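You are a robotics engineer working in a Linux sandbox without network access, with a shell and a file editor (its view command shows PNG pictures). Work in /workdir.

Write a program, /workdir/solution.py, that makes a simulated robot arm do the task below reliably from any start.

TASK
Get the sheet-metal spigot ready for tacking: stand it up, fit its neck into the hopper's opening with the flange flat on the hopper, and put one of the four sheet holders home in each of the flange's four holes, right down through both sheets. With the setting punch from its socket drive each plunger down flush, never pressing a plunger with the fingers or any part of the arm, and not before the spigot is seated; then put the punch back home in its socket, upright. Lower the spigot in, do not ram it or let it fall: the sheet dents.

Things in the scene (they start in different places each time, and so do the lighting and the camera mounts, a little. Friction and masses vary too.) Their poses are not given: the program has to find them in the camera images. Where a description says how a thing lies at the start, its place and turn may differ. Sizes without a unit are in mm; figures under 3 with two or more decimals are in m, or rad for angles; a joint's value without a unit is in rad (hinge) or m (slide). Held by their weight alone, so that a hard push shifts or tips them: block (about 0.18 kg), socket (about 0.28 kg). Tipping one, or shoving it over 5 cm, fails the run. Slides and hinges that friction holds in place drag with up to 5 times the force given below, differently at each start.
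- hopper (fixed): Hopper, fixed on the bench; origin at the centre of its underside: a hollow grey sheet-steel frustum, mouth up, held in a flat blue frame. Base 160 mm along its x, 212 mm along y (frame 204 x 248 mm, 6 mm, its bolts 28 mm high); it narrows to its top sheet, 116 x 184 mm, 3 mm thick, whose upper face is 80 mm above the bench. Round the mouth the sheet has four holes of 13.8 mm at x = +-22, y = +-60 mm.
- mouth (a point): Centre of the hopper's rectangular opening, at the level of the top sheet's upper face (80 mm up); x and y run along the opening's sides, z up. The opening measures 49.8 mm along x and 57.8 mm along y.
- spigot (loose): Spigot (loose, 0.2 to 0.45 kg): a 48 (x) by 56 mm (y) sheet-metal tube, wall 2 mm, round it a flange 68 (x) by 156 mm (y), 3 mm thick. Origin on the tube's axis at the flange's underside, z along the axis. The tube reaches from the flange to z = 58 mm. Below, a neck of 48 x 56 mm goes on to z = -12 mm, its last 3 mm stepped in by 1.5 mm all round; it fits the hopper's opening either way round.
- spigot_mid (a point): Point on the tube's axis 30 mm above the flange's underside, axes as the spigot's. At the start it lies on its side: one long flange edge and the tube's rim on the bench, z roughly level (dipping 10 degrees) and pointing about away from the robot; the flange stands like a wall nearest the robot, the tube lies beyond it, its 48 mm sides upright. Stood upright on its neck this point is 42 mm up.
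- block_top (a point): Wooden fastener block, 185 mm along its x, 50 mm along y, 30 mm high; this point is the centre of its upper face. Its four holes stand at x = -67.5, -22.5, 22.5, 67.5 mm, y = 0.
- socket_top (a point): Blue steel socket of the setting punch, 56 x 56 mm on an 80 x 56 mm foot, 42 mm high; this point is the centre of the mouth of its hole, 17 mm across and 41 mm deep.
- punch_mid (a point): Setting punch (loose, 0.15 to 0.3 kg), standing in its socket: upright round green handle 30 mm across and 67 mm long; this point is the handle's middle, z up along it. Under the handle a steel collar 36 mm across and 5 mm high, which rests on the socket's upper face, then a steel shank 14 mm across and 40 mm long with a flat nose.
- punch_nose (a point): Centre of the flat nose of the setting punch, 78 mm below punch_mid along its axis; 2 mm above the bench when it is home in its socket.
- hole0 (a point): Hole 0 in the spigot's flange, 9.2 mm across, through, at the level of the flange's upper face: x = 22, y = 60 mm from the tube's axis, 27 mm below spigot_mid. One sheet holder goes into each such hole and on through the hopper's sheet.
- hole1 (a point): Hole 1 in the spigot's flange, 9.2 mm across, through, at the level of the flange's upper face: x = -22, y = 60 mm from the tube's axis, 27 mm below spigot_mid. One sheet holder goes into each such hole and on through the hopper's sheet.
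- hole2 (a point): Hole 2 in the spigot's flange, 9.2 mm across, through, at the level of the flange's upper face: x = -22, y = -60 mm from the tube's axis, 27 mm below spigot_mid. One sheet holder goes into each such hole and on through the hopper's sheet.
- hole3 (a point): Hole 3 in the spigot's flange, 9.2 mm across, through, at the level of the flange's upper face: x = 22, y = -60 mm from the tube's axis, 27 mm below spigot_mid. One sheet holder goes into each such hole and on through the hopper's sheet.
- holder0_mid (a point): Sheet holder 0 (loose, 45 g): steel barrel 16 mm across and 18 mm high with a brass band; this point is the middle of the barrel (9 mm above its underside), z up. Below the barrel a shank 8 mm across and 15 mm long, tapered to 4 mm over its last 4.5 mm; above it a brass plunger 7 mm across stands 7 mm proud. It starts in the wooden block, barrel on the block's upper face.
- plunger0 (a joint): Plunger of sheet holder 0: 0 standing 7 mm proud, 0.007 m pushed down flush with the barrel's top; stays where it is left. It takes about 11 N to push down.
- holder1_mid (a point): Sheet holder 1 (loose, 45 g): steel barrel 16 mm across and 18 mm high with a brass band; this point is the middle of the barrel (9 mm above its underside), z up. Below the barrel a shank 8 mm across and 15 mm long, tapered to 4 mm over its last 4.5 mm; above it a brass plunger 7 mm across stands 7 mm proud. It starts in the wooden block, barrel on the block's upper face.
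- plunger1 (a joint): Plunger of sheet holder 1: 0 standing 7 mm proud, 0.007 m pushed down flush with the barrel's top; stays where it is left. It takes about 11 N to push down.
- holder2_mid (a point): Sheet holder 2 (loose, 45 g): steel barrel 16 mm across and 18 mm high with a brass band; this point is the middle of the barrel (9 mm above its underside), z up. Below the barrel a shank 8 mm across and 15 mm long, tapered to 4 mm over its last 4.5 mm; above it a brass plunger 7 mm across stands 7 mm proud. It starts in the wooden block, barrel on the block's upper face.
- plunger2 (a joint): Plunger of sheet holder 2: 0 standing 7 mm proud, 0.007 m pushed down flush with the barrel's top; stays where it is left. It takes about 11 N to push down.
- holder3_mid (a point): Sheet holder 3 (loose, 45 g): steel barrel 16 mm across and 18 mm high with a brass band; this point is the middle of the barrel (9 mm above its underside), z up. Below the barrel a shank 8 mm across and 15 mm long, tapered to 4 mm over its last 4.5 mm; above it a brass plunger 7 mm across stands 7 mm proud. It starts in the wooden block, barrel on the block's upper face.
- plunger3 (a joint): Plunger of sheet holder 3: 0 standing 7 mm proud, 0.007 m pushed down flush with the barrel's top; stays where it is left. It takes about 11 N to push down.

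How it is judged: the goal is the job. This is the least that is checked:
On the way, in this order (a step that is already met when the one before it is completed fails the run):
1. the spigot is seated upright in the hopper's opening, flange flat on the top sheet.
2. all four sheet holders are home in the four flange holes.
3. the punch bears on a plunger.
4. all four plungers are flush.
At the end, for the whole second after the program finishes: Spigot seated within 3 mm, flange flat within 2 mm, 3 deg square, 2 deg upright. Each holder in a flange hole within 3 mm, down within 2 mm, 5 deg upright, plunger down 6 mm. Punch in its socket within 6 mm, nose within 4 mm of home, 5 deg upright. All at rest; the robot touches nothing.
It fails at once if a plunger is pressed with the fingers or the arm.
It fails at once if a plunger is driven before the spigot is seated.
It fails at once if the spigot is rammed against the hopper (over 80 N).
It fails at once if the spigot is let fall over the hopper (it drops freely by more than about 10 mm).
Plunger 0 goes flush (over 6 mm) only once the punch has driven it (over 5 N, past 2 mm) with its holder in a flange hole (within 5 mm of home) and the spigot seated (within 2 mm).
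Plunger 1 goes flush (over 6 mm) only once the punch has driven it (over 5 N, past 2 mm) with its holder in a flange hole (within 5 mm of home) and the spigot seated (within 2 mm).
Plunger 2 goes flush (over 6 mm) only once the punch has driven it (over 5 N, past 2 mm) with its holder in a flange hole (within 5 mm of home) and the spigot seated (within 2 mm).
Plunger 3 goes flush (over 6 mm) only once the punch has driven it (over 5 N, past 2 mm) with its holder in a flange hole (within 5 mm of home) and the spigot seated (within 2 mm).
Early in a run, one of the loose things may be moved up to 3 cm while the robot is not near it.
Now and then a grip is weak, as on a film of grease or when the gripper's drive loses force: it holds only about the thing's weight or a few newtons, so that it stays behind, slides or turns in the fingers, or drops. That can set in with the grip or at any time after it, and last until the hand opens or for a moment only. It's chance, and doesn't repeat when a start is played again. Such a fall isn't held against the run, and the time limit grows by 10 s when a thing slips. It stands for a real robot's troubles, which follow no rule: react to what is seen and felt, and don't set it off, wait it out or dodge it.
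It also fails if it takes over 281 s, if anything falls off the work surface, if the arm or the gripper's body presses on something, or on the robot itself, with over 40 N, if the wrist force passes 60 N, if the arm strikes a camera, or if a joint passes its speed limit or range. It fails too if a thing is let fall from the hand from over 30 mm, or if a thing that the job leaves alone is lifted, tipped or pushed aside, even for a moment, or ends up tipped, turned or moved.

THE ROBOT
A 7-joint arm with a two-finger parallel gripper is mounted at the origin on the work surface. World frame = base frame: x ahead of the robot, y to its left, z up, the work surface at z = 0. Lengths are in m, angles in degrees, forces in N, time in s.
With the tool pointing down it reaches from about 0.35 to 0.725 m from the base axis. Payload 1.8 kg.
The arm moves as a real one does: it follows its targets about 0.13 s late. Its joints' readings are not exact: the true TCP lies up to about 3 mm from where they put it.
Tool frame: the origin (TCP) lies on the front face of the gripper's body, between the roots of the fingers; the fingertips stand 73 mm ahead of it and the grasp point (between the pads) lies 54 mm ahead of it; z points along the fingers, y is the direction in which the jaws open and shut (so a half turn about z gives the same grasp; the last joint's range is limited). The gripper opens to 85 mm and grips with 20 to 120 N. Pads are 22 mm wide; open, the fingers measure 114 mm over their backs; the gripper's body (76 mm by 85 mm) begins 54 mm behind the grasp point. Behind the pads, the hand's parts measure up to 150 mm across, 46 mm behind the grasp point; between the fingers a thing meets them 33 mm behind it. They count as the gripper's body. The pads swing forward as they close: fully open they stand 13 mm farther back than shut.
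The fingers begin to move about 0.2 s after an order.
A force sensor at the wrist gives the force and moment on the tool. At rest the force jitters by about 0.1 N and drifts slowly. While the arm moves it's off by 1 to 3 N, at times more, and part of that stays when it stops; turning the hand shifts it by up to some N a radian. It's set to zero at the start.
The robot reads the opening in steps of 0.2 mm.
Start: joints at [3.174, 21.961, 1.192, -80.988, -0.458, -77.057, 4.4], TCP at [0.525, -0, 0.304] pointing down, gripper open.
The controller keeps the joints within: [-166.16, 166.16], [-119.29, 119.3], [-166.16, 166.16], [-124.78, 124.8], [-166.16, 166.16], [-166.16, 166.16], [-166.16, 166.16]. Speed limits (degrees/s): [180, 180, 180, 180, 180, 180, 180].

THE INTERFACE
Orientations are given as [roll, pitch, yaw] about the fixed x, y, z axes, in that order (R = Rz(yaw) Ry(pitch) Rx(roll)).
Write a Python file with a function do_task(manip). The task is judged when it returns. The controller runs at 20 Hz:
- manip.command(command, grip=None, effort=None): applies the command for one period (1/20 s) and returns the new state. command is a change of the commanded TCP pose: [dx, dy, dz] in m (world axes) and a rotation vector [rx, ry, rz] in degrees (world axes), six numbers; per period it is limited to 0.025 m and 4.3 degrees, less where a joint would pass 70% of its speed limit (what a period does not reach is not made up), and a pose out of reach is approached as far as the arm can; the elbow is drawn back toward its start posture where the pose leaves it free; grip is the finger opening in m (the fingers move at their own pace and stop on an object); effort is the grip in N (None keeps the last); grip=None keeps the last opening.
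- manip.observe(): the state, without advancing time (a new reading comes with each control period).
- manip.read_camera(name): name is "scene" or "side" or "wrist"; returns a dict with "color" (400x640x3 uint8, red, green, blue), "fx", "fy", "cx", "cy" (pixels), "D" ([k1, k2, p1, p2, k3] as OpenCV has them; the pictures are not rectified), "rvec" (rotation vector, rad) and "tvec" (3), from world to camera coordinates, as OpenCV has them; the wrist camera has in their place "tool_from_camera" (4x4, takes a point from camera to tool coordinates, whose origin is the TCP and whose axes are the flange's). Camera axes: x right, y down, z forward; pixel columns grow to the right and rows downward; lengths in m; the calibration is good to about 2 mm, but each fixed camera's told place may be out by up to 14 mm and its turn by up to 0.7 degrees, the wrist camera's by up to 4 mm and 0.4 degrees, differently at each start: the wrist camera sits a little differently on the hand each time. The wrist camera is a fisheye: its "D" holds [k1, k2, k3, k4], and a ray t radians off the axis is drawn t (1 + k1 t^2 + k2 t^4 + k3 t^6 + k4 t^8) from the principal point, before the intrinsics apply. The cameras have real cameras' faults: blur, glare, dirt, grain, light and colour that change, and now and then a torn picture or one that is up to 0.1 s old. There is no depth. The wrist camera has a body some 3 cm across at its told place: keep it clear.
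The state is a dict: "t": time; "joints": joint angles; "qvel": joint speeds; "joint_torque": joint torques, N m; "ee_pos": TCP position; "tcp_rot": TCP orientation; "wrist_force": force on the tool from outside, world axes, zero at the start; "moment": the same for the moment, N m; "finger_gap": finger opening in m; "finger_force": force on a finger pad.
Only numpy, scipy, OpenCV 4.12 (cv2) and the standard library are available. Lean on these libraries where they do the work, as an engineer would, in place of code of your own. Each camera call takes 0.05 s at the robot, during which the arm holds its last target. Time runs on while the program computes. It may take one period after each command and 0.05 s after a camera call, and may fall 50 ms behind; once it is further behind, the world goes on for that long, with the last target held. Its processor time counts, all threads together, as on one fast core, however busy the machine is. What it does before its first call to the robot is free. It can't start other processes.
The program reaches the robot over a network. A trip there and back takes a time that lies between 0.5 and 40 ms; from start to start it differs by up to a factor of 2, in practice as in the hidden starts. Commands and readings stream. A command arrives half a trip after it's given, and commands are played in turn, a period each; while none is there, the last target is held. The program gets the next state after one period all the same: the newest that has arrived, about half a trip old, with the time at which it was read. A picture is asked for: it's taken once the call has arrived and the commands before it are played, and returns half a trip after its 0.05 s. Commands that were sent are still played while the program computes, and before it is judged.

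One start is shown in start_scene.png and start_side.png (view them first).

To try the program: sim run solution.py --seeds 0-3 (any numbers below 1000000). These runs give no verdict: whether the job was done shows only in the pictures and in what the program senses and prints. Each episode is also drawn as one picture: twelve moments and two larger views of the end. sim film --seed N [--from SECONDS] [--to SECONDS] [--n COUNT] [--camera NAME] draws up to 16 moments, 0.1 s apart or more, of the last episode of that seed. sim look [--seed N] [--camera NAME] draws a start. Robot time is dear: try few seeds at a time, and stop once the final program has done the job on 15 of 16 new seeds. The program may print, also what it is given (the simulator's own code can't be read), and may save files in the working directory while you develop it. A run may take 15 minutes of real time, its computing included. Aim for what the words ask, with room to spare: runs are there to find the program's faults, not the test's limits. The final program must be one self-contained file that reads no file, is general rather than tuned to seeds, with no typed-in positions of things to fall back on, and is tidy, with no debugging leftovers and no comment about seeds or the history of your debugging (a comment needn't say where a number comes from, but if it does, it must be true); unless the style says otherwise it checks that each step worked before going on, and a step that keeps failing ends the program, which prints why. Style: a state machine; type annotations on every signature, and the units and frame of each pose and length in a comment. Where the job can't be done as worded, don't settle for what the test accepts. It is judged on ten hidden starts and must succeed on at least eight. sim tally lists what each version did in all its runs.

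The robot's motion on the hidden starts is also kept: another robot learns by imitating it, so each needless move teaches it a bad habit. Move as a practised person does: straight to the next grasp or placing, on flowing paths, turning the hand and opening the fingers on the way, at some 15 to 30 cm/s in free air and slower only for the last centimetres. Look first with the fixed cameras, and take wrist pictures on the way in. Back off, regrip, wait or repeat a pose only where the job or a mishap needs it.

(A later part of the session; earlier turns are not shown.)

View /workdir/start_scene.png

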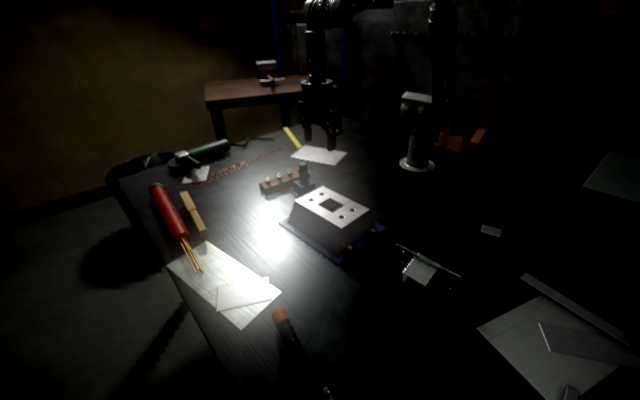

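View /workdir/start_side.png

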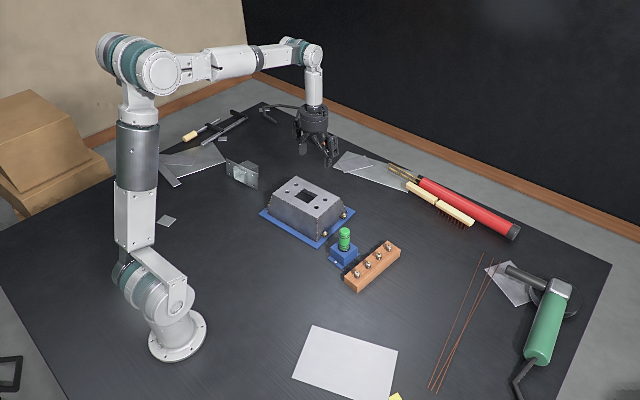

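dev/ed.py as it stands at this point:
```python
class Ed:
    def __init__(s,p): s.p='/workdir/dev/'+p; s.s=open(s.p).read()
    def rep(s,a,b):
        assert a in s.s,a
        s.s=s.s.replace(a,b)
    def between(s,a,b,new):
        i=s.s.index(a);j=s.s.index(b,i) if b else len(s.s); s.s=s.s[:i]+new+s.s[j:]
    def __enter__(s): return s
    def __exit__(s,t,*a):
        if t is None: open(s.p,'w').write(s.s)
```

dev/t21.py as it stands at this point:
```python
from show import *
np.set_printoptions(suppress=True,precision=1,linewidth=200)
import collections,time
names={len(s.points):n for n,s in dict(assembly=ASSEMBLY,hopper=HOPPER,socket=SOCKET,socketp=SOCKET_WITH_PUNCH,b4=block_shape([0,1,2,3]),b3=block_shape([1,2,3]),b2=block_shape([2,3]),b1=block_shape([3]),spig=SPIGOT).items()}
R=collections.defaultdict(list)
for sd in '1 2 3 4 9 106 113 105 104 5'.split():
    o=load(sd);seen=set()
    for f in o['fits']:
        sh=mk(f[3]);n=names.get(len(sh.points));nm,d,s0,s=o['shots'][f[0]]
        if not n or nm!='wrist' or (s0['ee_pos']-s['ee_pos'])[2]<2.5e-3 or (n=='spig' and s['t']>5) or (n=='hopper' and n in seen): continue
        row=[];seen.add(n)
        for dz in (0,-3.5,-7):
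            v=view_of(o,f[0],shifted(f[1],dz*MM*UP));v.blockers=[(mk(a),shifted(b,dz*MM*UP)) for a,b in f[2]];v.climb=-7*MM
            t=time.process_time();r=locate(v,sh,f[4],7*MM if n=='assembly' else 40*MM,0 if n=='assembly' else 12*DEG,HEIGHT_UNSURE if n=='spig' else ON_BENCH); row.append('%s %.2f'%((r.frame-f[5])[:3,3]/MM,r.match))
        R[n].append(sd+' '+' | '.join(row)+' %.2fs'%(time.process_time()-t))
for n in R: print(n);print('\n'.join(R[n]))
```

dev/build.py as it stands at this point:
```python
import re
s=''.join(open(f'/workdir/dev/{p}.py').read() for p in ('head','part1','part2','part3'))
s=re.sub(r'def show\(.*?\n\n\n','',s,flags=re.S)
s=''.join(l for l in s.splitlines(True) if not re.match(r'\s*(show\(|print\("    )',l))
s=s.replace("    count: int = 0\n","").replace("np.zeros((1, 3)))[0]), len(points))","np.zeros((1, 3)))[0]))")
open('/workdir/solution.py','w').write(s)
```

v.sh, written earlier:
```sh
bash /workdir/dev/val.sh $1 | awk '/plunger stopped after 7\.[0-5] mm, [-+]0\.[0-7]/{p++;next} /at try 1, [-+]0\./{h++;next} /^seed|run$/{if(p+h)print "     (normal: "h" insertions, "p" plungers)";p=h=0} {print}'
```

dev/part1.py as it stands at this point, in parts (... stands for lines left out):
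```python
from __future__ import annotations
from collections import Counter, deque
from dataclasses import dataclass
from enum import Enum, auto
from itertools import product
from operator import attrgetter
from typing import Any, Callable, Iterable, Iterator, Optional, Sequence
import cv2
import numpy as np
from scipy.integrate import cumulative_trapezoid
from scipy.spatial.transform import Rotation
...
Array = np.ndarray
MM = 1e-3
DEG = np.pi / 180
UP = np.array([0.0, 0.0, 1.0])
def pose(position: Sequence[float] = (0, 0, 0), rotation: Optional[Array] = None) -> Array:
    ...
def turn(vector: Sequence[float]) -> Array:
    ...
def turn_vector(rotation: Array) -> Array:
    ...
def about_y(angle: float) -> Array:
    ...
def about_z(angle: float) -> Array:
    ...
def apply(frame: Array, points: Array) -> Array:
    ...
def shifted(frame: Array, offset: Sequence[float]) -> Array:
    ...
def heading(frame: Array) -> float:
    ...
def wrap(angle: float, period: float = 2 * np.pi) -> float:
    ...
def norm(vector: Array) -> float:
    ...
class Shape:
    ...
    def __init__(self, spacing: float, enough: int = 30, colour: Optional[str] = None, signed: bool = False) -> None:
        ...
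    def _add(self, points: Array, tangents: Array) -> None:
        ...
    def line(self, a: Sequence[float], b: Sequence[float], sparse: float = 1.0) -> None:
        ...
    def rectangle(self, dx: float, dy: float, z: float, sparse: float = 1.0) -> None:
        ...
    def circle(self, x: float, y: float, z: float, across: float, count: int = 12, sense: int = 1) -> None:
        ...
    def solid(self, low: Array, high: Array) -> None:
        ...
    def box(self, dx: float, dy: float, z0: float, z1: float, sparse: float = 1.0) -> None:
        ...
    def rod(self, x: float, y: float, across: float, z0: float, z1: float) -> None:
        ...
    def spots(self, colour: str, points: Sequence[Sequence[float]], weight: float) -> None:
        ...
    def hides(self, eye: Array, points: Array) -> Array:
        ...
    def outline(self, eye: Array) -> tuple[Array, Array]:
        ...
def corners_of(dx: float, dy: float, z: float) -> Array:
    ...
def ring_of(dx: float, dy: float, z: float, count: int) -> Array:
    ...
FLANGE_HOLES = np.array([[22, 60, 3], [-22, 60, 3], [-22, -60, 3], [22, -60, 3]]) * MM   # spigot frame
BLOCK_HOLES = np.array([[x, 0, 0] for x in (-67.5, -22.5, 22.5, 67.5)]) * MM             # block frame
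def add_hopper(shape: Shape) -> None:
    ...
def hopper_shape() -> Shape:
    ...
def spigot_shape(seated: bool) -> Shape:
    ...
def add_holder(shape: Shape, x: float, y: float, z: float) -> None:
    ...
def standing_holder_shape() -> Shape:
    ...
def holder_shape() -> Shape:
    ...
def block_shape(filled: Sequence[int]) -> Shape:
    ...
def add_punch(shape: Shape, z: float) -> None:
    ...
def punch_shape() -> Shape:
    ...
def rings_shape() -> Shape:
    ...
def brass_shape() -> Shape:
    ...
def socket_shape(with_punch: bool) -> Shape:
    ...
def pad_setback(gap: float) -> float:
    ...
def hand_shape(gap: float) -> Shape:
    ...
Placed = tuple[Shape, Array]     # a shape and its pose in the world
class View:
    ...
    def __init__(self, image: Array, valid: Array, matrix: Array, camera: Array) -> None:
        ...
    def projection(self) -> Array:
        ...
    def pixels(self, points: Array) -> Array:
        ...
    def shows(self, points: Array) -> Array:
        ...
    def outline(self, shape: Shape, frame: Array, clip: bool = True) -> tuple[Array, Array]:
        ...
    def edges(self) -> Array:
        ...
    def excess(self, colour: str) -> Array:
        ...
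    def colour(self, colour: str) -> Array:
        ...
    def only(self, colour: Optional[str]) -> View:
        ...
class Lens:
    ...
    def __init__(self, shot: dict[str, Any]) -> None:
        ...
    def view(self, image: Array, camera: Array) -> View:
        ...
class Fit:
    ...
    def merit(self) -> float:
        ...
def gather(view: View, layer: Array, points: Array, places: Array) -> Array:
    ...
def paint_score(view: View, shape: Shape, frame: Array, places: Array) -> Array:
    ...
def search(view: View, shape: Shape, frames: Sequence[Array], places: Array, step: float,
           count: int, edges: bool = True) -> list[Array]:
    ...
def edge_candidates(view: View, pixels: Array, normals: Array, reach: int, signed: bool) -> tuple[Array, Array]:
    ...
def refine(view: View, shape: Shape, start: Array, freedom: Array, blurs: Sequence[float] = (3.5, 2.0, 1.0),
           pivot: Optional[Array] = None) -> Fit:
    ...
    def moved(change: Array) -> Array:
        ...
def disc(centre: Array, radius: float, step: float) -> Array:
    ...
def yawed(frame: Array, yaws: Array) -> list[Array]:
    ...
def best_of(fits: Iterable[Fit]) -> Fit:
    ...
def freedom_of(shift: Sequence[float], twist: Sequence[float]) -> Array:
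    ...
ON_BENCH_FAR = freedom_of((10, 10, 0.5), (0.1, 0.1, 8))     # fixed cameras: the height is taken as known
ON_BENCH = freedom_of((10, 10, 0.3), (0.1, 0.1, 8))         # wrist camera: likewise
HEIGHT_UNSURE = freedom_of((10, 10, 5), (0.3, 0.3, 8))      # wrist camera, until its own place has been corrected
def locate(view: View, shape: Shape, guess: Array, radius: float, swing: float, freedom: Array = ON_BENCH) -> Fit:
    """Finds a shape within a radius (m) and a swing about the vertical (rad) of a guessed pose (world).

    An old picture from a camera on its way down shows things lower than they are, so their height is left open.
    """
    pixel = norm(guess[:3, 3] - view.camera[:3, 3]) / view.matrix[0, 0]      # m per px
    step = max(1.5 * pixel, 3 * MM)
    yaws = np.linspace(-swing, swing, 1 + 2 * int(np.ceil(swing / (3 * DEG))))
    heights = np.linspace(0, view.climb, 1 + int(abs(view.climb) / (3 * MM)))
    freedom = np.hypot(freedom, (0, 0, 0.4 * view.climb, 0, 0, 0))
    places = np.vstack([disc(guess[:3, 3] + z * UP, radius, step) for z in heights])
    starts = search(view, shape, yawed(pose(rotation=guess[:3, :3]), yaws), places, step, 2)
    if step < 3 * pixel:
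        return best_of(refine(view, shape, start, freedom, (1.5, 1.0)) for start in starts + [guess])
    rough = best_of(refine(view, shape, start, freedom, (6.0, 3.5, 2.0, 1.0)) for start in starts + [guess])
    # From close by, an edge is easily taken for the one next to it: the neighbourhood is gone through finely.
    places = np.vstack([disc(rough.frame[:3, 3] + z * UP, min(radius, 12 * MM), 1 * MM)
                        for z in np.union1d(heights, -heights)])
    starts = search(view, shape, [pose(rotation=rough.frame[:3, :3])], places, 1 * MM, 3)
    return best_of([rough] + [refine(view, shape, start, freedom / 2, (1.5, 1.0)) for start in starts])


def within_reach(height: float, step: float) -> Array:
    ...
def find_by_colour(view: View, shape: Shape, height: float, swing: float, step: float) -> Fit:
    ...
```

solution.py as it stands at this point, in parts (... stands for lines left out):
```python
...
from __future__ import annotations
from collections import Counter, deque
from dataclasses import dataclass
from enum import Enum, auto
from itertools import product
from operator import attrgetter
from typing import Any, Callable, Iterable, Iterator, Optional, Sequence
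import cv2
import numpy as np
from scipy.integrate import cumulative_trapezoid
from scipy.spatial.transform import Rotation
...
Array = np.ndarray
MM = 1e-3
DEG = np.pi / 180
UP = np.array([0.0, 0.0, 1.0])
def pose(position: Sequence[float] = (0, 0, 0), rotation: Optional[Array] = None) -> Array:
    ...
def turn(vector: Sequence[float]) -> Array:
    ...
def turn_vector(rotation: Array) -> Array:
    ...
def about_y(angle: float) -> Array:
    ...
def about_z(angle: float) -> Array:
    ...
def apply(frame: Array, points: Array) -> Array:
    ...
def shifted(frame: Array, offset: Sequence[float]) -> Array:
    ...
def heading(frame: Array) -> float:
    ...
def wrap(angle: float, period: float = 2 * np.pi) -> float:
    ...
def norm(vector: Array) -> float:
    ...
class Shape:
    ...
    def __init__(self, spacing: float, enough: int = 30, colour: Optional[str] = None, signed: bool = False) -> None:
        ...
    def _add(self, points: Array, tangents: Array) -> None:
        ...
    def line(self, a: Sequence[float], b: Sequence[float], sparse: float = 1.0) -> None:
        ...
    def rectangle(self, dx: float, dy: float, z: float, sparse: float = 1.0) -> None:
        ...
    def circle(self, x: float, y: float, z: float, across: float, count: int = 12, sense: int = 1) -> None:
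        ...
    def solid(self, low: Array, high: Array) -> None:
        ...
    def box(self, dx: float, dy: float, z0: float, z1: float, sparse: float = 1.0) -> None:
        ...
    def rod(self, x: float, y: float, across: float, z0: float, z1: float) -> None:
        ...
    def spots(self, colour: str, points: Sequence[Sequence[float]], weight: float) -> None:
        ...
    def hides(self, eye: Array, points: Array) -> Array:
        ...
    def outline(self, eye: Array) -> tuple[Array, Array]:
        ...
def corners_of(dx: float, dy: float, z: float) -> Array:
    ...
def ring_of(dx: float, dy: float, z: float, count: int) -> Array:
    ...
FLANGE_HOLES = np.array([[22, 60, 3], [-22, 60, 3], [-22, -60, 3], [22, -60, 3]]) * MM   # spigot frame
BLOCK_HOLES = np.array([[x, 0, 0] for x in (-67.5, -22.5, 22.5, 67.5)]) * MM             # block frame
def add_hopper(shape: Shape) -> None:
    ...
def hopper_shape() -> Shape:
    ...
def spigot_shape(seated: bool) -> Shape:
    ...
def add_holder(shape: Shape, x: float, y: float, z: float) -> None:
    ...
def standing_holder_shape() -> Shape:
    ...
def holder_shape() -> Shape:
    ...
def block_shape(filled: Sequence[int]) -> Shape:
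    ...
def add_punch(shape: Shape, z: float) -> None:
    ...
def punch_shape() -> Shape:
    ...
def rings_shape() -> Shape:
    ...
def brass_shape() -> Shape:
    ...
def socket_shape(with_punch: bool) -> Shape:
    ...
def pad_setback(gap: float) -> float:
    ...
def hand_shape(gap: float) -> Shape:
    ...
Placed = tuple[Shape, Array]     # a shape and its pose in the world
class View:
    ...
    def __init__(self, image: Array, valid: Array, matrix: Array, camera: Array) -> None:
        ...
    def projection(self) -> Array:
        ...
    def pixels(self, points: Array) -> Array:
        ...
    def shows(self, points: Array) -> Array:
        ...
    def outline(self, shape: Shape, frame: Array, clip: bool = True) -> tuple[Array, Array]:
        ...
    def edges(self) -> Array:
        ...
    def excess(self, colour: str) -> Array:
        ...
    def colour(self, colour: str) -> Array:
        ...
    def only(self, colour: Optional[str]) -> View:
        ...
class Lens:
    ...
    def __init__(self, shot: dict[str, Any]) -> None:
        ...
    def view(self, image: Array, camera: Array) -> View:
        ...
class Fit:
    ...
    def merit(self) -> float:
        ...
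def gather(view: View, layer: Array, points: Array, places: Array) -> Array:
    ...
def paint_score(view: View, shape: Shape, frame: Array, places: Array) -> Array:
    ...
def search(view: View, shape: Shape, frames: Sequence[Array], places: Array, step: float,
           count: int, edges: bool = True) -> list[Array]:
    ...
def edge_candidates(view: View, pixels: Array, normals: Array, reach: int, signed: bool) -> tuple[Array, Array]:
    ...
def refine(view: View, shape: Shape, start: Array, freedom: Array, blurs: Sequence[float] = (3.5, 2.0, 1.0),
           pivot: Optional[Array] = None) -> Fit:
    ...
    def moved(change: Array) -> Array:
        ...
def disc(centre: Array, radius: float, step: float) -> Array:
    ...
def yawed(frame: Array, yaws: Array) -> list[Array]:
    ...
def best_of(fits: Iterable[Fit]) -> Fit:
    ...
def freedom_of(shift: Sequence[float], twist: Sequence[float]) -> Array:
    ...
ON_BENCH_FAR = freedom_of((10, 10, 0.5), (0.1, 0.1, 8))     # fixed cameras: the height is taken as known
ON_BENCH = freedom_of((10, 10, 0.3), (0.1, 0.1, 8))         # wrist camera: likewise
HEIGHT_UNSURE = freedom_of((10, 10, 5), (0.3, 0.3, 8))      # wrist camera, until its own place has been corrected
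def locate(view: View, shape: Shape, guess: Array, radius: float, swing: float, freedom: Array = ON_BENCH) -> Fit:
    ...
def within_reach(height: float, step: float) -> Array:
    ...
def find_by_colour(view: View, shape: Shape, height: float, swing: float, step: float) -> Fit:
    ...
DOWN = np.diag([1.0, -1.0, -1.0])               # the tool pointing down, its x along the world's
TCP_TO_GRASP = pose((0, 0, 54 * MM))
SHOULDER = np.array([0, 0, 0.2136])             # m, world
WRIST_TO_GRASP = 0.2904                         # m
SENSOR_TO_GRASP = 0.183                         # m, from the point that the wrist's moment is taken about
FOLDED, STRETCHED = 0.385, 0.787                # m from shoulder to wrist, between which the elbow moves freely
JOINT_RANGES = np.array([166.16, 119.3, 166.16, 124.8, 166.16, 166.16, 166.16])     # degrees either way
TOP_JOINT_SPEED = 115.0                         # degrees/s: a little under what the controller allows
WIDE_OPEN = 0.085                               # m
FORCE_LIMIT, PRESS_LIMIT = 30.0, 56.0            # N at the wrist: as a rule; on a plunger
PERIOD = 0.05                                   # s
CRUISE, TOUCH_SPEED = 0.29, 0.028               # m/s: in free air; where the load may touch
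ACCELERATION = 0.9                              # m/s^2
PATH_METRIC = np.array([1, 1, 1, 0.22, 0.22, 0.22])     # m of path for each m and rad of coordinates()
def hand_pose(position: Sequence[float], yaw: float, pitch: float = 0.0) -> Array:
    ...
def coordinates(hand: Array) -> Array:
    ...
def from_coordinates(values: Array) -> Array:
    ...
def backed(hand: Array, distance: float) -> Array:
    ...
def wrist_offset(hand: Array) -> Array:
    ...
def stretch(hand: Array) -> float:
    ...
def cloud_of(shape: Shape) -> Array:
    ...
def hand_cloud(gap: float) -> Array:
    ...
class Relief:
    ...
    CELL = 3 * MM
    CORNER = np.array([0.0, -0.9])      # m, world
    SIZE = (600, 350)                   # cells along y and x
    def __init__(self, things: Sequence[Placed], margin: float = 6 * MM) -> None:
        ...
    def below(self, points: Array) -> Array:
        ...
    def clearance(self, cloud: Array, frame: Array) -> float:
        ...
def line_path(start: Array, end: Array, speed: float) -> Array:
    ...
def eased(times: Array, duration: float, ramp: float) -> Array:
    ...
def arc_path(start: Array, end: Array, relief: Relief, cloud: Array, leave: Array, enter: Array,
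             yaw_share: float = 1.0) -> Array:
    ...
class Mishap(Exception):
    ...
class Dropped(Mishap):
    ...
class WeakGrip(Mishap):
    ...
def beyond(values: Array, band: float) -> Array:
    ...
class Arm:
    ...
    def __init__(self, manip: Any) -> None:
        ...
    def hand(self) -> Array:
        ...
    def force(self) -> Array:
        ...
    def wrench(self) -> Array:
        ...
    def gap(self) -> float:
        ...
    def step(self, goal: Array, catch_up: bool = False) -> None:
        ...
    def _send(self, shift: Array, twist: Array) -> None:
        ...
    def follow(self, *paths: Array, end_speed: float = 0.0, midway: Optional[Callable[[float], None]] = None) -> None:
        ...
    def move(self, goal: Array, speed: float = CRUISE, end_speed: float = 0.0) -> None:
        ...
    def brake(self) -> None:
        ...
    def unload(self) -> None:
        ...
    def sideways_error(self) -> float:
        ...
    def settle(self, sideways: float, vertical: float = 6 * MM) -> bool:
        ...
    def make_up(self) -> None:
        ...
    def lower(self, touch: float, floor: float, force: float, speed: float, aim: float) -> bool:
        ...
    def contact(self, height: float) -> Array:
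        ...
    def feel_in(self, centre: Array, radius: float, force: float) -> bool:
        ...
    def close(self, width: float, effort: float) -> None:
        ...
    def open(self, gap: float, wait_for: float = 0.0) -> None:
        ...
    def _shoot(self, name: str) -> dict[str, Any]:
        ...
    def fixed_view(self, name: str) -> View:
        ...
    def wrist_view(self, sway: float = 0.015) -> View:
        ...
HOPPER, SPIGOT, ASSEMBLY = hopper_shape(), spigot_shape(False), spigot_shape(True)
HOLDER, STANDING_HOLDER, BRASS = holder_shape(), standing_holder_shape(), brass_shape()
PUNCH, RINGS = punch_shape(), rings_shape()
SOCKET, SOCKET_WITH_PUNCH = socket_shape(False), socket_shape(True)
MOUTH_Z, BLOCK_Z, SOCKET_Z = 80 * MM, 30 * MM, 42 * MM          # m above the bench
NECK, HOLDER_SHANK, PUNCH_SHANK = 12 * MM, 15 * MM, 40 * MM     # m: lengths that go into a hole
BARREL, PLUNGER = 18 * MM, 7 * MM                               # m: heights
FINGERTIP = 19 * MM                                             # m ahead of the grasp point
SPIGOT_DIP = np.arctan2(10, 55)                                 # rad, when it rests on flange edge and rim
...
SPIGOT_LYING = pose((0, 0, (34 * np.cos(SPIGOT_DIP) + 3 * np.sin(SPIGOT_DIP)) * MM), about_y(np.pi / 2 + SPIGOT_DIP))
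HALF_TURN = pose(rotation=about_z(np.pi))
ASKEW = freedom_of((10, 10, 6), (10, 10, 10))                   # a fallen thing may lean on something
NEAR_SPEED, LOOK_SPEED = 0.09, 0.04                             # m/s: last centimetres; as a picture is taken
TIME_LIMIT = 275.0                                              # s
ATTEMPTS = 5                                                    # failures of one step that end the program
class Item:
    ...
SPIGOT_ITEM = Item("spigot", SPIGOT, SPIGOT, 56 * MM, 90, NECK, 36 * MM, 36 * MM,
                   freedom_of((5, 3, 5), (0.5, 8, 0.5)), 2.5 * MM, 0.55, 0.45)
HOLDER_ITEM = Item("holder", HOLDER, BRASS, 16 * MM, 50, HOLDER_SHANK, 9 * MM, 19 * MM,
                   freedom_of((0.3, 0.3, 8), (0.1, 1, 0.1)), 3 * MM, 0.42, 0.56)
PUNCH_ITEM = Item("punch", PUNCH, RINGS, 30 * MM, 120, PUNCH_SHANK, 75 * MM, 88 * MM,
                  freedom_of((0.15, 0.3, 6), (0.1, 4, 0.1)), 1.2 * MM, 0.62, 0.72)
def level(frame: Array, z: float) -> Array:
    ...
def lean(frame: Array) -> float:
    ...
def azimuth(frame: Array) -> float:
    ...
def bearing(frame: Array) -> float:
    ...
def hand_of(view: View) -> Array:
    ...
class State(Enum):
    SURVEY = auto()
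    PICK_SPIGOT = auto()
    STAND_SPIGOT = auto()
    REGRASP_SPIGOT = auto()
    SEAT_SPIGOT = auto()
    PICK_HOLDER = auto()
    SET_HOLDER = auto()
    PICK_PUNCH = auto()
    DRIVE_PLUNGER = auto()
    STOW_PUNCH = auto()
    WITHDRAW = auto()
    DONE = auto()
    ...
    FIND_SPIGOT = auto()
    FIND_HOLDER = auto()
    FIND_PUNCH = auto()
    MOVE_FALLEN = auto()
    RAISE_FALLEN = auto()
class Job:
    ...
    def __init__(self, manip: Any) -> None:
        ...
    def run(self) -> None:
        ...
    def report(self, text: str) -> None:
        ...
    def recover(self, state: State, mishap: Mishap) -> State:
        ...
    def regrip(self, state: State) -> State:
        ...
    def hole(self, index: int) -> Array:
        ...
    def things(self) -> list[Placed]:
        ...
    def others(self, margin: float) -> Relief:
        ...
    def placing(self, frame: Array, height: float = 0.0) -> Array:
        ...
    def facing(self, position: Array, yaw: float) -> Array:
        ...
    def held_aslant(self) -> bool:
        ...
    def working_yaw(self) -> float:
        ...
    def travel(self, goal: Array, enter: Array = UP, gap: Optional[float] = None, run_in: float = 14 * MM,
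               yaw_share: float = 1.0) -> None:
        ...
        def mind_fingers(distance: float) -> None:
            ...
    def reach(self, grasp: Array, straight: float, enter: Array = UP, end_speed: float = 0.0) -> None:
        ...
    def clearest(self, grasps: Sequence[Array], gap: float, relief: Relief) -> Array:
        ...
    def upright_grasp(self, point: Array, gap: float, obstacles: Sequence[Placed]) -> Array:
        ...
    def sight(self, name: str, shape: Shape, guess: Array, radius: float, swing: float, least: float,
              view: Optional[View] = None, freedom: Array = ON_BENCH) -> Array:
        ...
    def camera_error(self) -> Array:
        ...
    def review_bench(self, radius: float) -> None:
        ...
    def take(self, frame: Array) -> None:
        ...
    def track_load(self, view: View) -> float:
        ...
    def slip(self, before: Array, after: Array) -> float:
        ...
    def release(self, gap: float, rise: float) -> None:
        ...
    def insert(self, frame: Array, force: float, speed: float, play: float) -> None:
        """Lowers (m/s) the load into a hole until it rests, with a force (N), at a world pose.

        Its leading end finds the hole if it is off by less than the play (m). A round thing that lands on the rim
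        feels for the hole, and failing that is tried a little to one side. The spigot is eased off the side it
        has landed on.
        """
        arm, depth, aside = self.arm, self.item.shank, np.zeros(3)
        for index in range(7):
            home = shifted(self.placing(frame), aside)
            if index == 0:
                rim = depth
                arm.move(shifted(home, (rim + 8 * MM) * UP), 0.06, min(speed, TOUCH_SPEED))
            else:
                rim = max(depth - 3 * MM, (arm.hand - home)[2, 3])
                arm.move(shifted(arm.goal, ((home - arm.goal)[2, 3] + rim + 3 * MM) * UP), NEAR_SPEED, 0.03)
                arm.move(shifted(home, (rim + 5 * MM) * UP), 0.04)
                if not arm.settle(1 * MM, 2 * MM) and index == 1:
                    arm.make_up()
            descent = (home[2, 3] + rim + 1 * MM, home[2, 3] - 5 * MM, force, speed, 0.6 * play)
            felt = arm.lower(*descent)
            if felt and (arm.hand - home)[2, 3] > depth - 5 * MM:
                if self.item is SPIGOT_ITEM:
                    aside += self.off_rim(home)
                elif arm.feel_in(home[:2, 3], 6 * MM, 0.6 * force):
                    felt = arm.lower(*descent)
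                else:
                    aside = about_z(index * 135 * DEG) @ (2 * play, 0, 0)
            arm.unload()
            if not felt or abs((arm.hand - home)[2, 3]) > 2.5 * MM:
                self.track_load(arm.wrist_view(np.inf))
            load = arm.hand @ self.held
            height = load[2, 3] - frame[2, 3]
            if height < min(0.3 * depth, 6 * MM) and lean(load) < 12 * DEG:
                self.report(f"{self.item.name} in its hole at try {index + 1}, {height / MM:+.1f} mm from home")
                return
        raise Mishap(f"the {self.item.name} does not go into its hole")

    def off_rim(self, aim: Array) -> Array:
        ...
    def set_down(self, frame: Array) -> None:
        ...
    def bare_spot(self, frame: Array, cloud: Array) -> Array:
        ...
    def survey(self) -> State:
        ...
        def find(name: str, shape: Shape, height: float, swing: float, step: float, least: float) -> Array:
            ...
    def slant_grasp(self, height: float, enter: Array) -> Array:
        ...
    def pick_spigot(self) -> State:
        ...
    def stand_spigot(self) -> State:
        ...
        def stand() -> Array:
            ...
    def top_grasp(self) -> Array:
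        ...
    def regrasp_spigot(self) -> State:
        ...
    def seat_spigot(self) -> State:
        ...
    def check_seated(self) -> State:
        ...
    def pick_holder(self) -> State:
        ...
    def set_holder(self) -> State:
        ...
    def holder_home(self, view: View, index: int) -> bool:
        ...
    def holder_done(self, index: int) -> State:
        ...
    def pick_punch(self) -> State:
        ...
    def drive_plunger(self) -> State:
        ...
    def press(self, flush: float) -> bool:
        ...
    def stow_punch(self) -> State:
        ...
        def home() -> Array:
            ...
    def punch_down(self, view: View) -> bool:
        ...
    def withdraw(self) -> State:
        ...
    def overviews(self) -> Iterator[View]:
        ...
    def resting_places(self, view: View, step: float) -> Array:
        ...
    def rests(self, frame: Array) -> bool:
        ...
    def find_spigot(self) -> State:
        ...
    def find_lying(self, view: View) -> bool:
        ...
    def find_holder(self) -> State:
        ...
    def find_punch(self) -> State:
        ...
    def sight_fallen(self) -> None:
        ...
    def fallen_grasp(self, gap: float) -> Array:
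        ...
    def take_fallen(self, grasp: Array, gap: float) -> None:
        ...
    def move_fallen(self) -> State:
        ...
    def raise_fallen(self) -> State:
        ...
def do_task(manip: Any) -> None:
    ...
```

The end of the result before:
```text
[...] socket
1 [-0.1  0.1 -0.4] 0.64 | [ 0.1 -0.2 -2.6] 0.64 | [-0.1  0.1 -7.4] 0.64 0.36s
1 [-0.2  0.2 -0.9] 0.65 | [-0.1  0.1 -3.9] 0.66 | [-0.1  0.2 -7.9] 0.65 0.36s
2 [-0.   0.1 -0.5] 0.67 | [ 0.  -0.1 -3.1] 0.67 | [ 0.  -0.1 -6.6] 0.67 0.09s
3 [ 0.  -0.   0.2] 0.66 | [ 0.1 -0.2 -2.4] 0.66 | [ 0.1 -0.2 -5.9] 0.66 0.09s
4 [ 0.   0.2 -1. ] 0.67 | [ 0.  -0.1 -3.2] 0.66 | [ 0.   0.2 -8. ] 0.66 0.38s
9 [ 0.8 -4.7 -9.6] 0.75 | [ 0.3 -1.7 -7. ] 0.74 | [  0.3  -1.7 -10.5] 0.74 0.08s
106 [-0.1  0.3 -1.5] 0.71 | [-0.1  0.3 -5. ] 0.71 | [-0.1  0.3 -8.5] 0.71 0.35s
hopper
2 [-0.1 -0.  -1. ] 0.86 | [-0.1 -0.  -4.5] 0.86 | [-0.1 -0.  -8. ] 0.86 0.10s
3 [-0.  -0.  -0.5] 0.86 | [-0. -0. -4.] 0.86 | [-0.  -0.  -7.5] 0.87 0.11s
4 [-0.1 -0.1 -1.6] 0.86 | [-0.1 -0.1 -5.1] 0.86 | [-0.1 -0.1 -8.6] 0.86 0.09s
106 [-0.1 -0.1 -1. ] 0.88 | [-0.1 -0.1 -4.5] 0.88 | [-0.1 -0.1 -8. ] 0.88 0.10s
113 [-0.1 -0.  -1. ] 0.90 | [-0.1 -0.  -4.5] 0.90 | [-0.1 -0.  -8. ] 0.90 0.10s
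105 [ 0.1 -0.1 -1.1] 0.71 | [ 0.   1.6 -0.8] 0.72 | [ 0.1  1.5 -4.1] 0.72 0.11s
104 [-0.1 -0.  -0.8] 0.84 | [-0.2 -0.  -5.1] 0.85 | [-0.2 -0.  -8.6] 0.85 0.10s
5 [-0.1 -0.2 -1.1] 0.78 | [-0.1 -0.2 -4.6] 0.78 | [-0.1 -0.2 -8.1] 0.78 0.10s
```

```bash
cd /workdir/dev && python3 - <<'P'
from ed import Ed
with Ed('part1.py') as e:
    e.rep('''    heights = np.linspace(0, view.climb, 1 + int(abs(view.climb) / (3 * MM)))
    freedom =''','''    freedom =''')
    e.rep("    places = np.vstack([disc(guess[:3, 3] + z * UP, radius, step) for z in heights])\n","    places = disc(guess[:3, 3] + view.climb / 3 * UP, radius, step)\n")
    e.rep('''    places = np.vstack([disc(rough.frame[:3, 3] + z * UP, min(radius, 12 * MM), 1 * MM)
                        for z in np.union1d(heights, -heights)])
''','''    heights = np.r_[rough.frame[2, 3], guess[2, 3] + np.linspace(0, view.climb, int(abs(view.climb) / (2 * MM)))]
    places = np.vstack([disc(np.r_[rough.frame[:2, 3], z], min(radius, 12 * MM), 1 * MM) for z in heights])
''')
P
cat part1.py part2.py part3.py > lib.py; python3 t21.py | awk '/^[a-z]/{print;next} {n++; s=$0; gsub(/[][|]/," ",s); split(s,a," +"); bad=0; for(k=0;k<3;k++){x=a[2+4*k];y=a[3+4*k]; if(x*x+y*y>0.7)bad=1}; if(bad||n%6==0)print}'
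```

```text
spig
113 [0. 0. 0.] 0.61 | [ 0.   0.  -3.5] 0.61 | [ 0.3 -0.  -6.7] 0.62 0.09s
b4
3 [-0.  -0.1  0.2] 0.64 | [-0.  -0.1 -3.3] 0.64 | [-0.  -0.1 -6.8] 0.65 0.14s
assembly
1 [-0.   0.1 -0.5] 0.68 | [ 0.  -0.2 -3.3] 0.68 | [ 0.  -0.2 -6.8] 0.68 0.07s
1 [-0.2 -0.  -1.1] 0.57 | [-0.2 -0.  -4.6] 0.57 | [ 0.7 -2.3 -0.1] 0.57 0.07s
2 [ 0.3  2.1 -3.2] 0.53 | [ 0.3  2.1 -6.7] 0.53 | [ 0. -0. -7.] 0.51 0.10s
3 [-0.   0.  -0.1] 0.78 | [ 0.   0.  -3.6] 0.78 | [ 0.   0.  -7.1] 0.78 0.08s
3 [-0.5  0.8 -2.7] 0.68 | [-0.5  0.8 -6.2] 0.68 | [-0.5  0.7 -9.7] 0.67 0.09s
4 [ 0.4  1.5 -8.7] 0.62 | [ 1.1  0.8 -9.7] 0.57 | [ 0.5 -0.3 -5.8] 0.52 0.08s
4 [ 0.   0.6 -1.9] 0.66 | [ 0.   0.6 -5.4] 0.66 | [ 0.   0.6 -8.9] 0.66 0.09s
106 [ 0.9  0.6 -3.9] 0.79 | [ 0.9  0.6 -7.4] 0.79 | [  0.9   0.6 -10.9] 0.79 0.08s
113 [ 0.1  0.3 -1.3] 0.76 | [ 0.1  0.3 -4.7] 0.77 | [ 0.1  0.3 -8.1] 0.77 0.08s
b3
b2
1 [-0.1  0.1 -0.7] 0.60 | [-0.1  0.1 -4.1] 0.60 | [-0.   0.1 -7.5] 0.60 0.09s
b1
2 [-0.1  0.2 -0.7] 0.60 | [-0.1  0.2 -4.2] 0.60 | [-0.1  0.2 -7.6] 0.60 0.11s
socketp
2 [-0.   0.1 -0.1] 0.63 | [-0.  -0.  -3.4] 0.63 | [ 0.  -0.2 -6.3] 0.64 0.11s
socket
1 [-0.1  0.1 -0.5] 0.66 | [-0.1  0.1 -3.9] 0.66 | [-0.1  0.1 -7.5] 0.66 0.07s
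9 [ 0.6 -3.3 -6.8] 0.75 | [ 0.3 -1.6 -6.8] 0.74 | [-0.  -0.  -7.1] 0.72 0.08s
hopper
2 [-0.1 -0.  -1. ] 0.86 | [-0.1 -0.1 -4.9] 0.87 | [-0.1 -0.  -7.9] 0.86 0.08s
105 [ 0.1 -0.1 -1.1] 0.71 | [ 0.   1.6 -0.7] 0.72 | [ 0.1  1.6 -4.2] 0.72 0.08s
104 [-0.1 -0.  -0.8] 0.85 | [-0.1 -0.  -4.3] 0.85 | [-0.1 -0.  -7.7] 0.85 0.08s
```

```bash
cd /workdir/dev && python3 - <<'P'
from ed import Ed
with Ed('part3.py') as e:
    e.rep("for index in range(7):\n            home = shifted(self.placing(frame), aside)","for index in range(7 if self.item is SPIGOT_ITEM else 4):\n            home = shifted(self.placing(frame), aside)")
    e.rep("index * 135 * DEG","index * 120 * DEG")
P
python3 build.py; cd /workdir; awk 'length>120' solution.py; echo "=== VERSION C" >> dev/val_all.txt; bash dev/v.sh 114-117
```

View /workdir/m.png

```text
seed 114: ran (81.29 s, 2.29 s of it while the program computed)
  peaks (forces smoothed over 0.04 s; joint_speed as a share of its limit): {'wrist_N': 21.75, 'joint_speed': 0.51}
     31.8 s  the holder has moved 6 mm in the fingers
     40.2 s  holder in its hole at try 2, +0.9 mm from home
     44.4 s  SET_HOLDER: the grip has gone weak
     64.8 s  the punch has moved 4 mm in the fingers
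     80.0 s  done
     (normal: 5 insertions, 4 plungers)
seed 115: ran (78.16 s, 2.38 s of it while the program computed)
  peaks (forces smoothed over 0.04 s; joint_speed as a share of its limit): {'wrist_N': 24.02, 'joint_speed': 0.62}
      7.4 s  the spigot has moved 5 mm in the fingers
     18.9 s  spigot in its hole at try 2, -0.3 mm from home
     76.8 s  done
     (normal: 5 insertions, 4 plungers)
seed 116: ran (76.48 s, 2.23 s of it while the program computed)
  peaks (forces smoothed over 0.04 s; joint_speed as a share of its limit): {'wrist_N': 24.02, 'joint_speed': 0.56}
     75.2 s  done
     (normal: 6 insertions, 4 plungers)
seed 117: ran (73.7 s, 2.2 s of it while the program computed)
  peaks (forces smoothed over 0.04 s; joint_speed as a share of its limit): {'wrist_N': 24.34, 'joint_speed': 0.51}
     72.4 s  done
     (normal: 6 insertions, 4 plungers)
4 run
```

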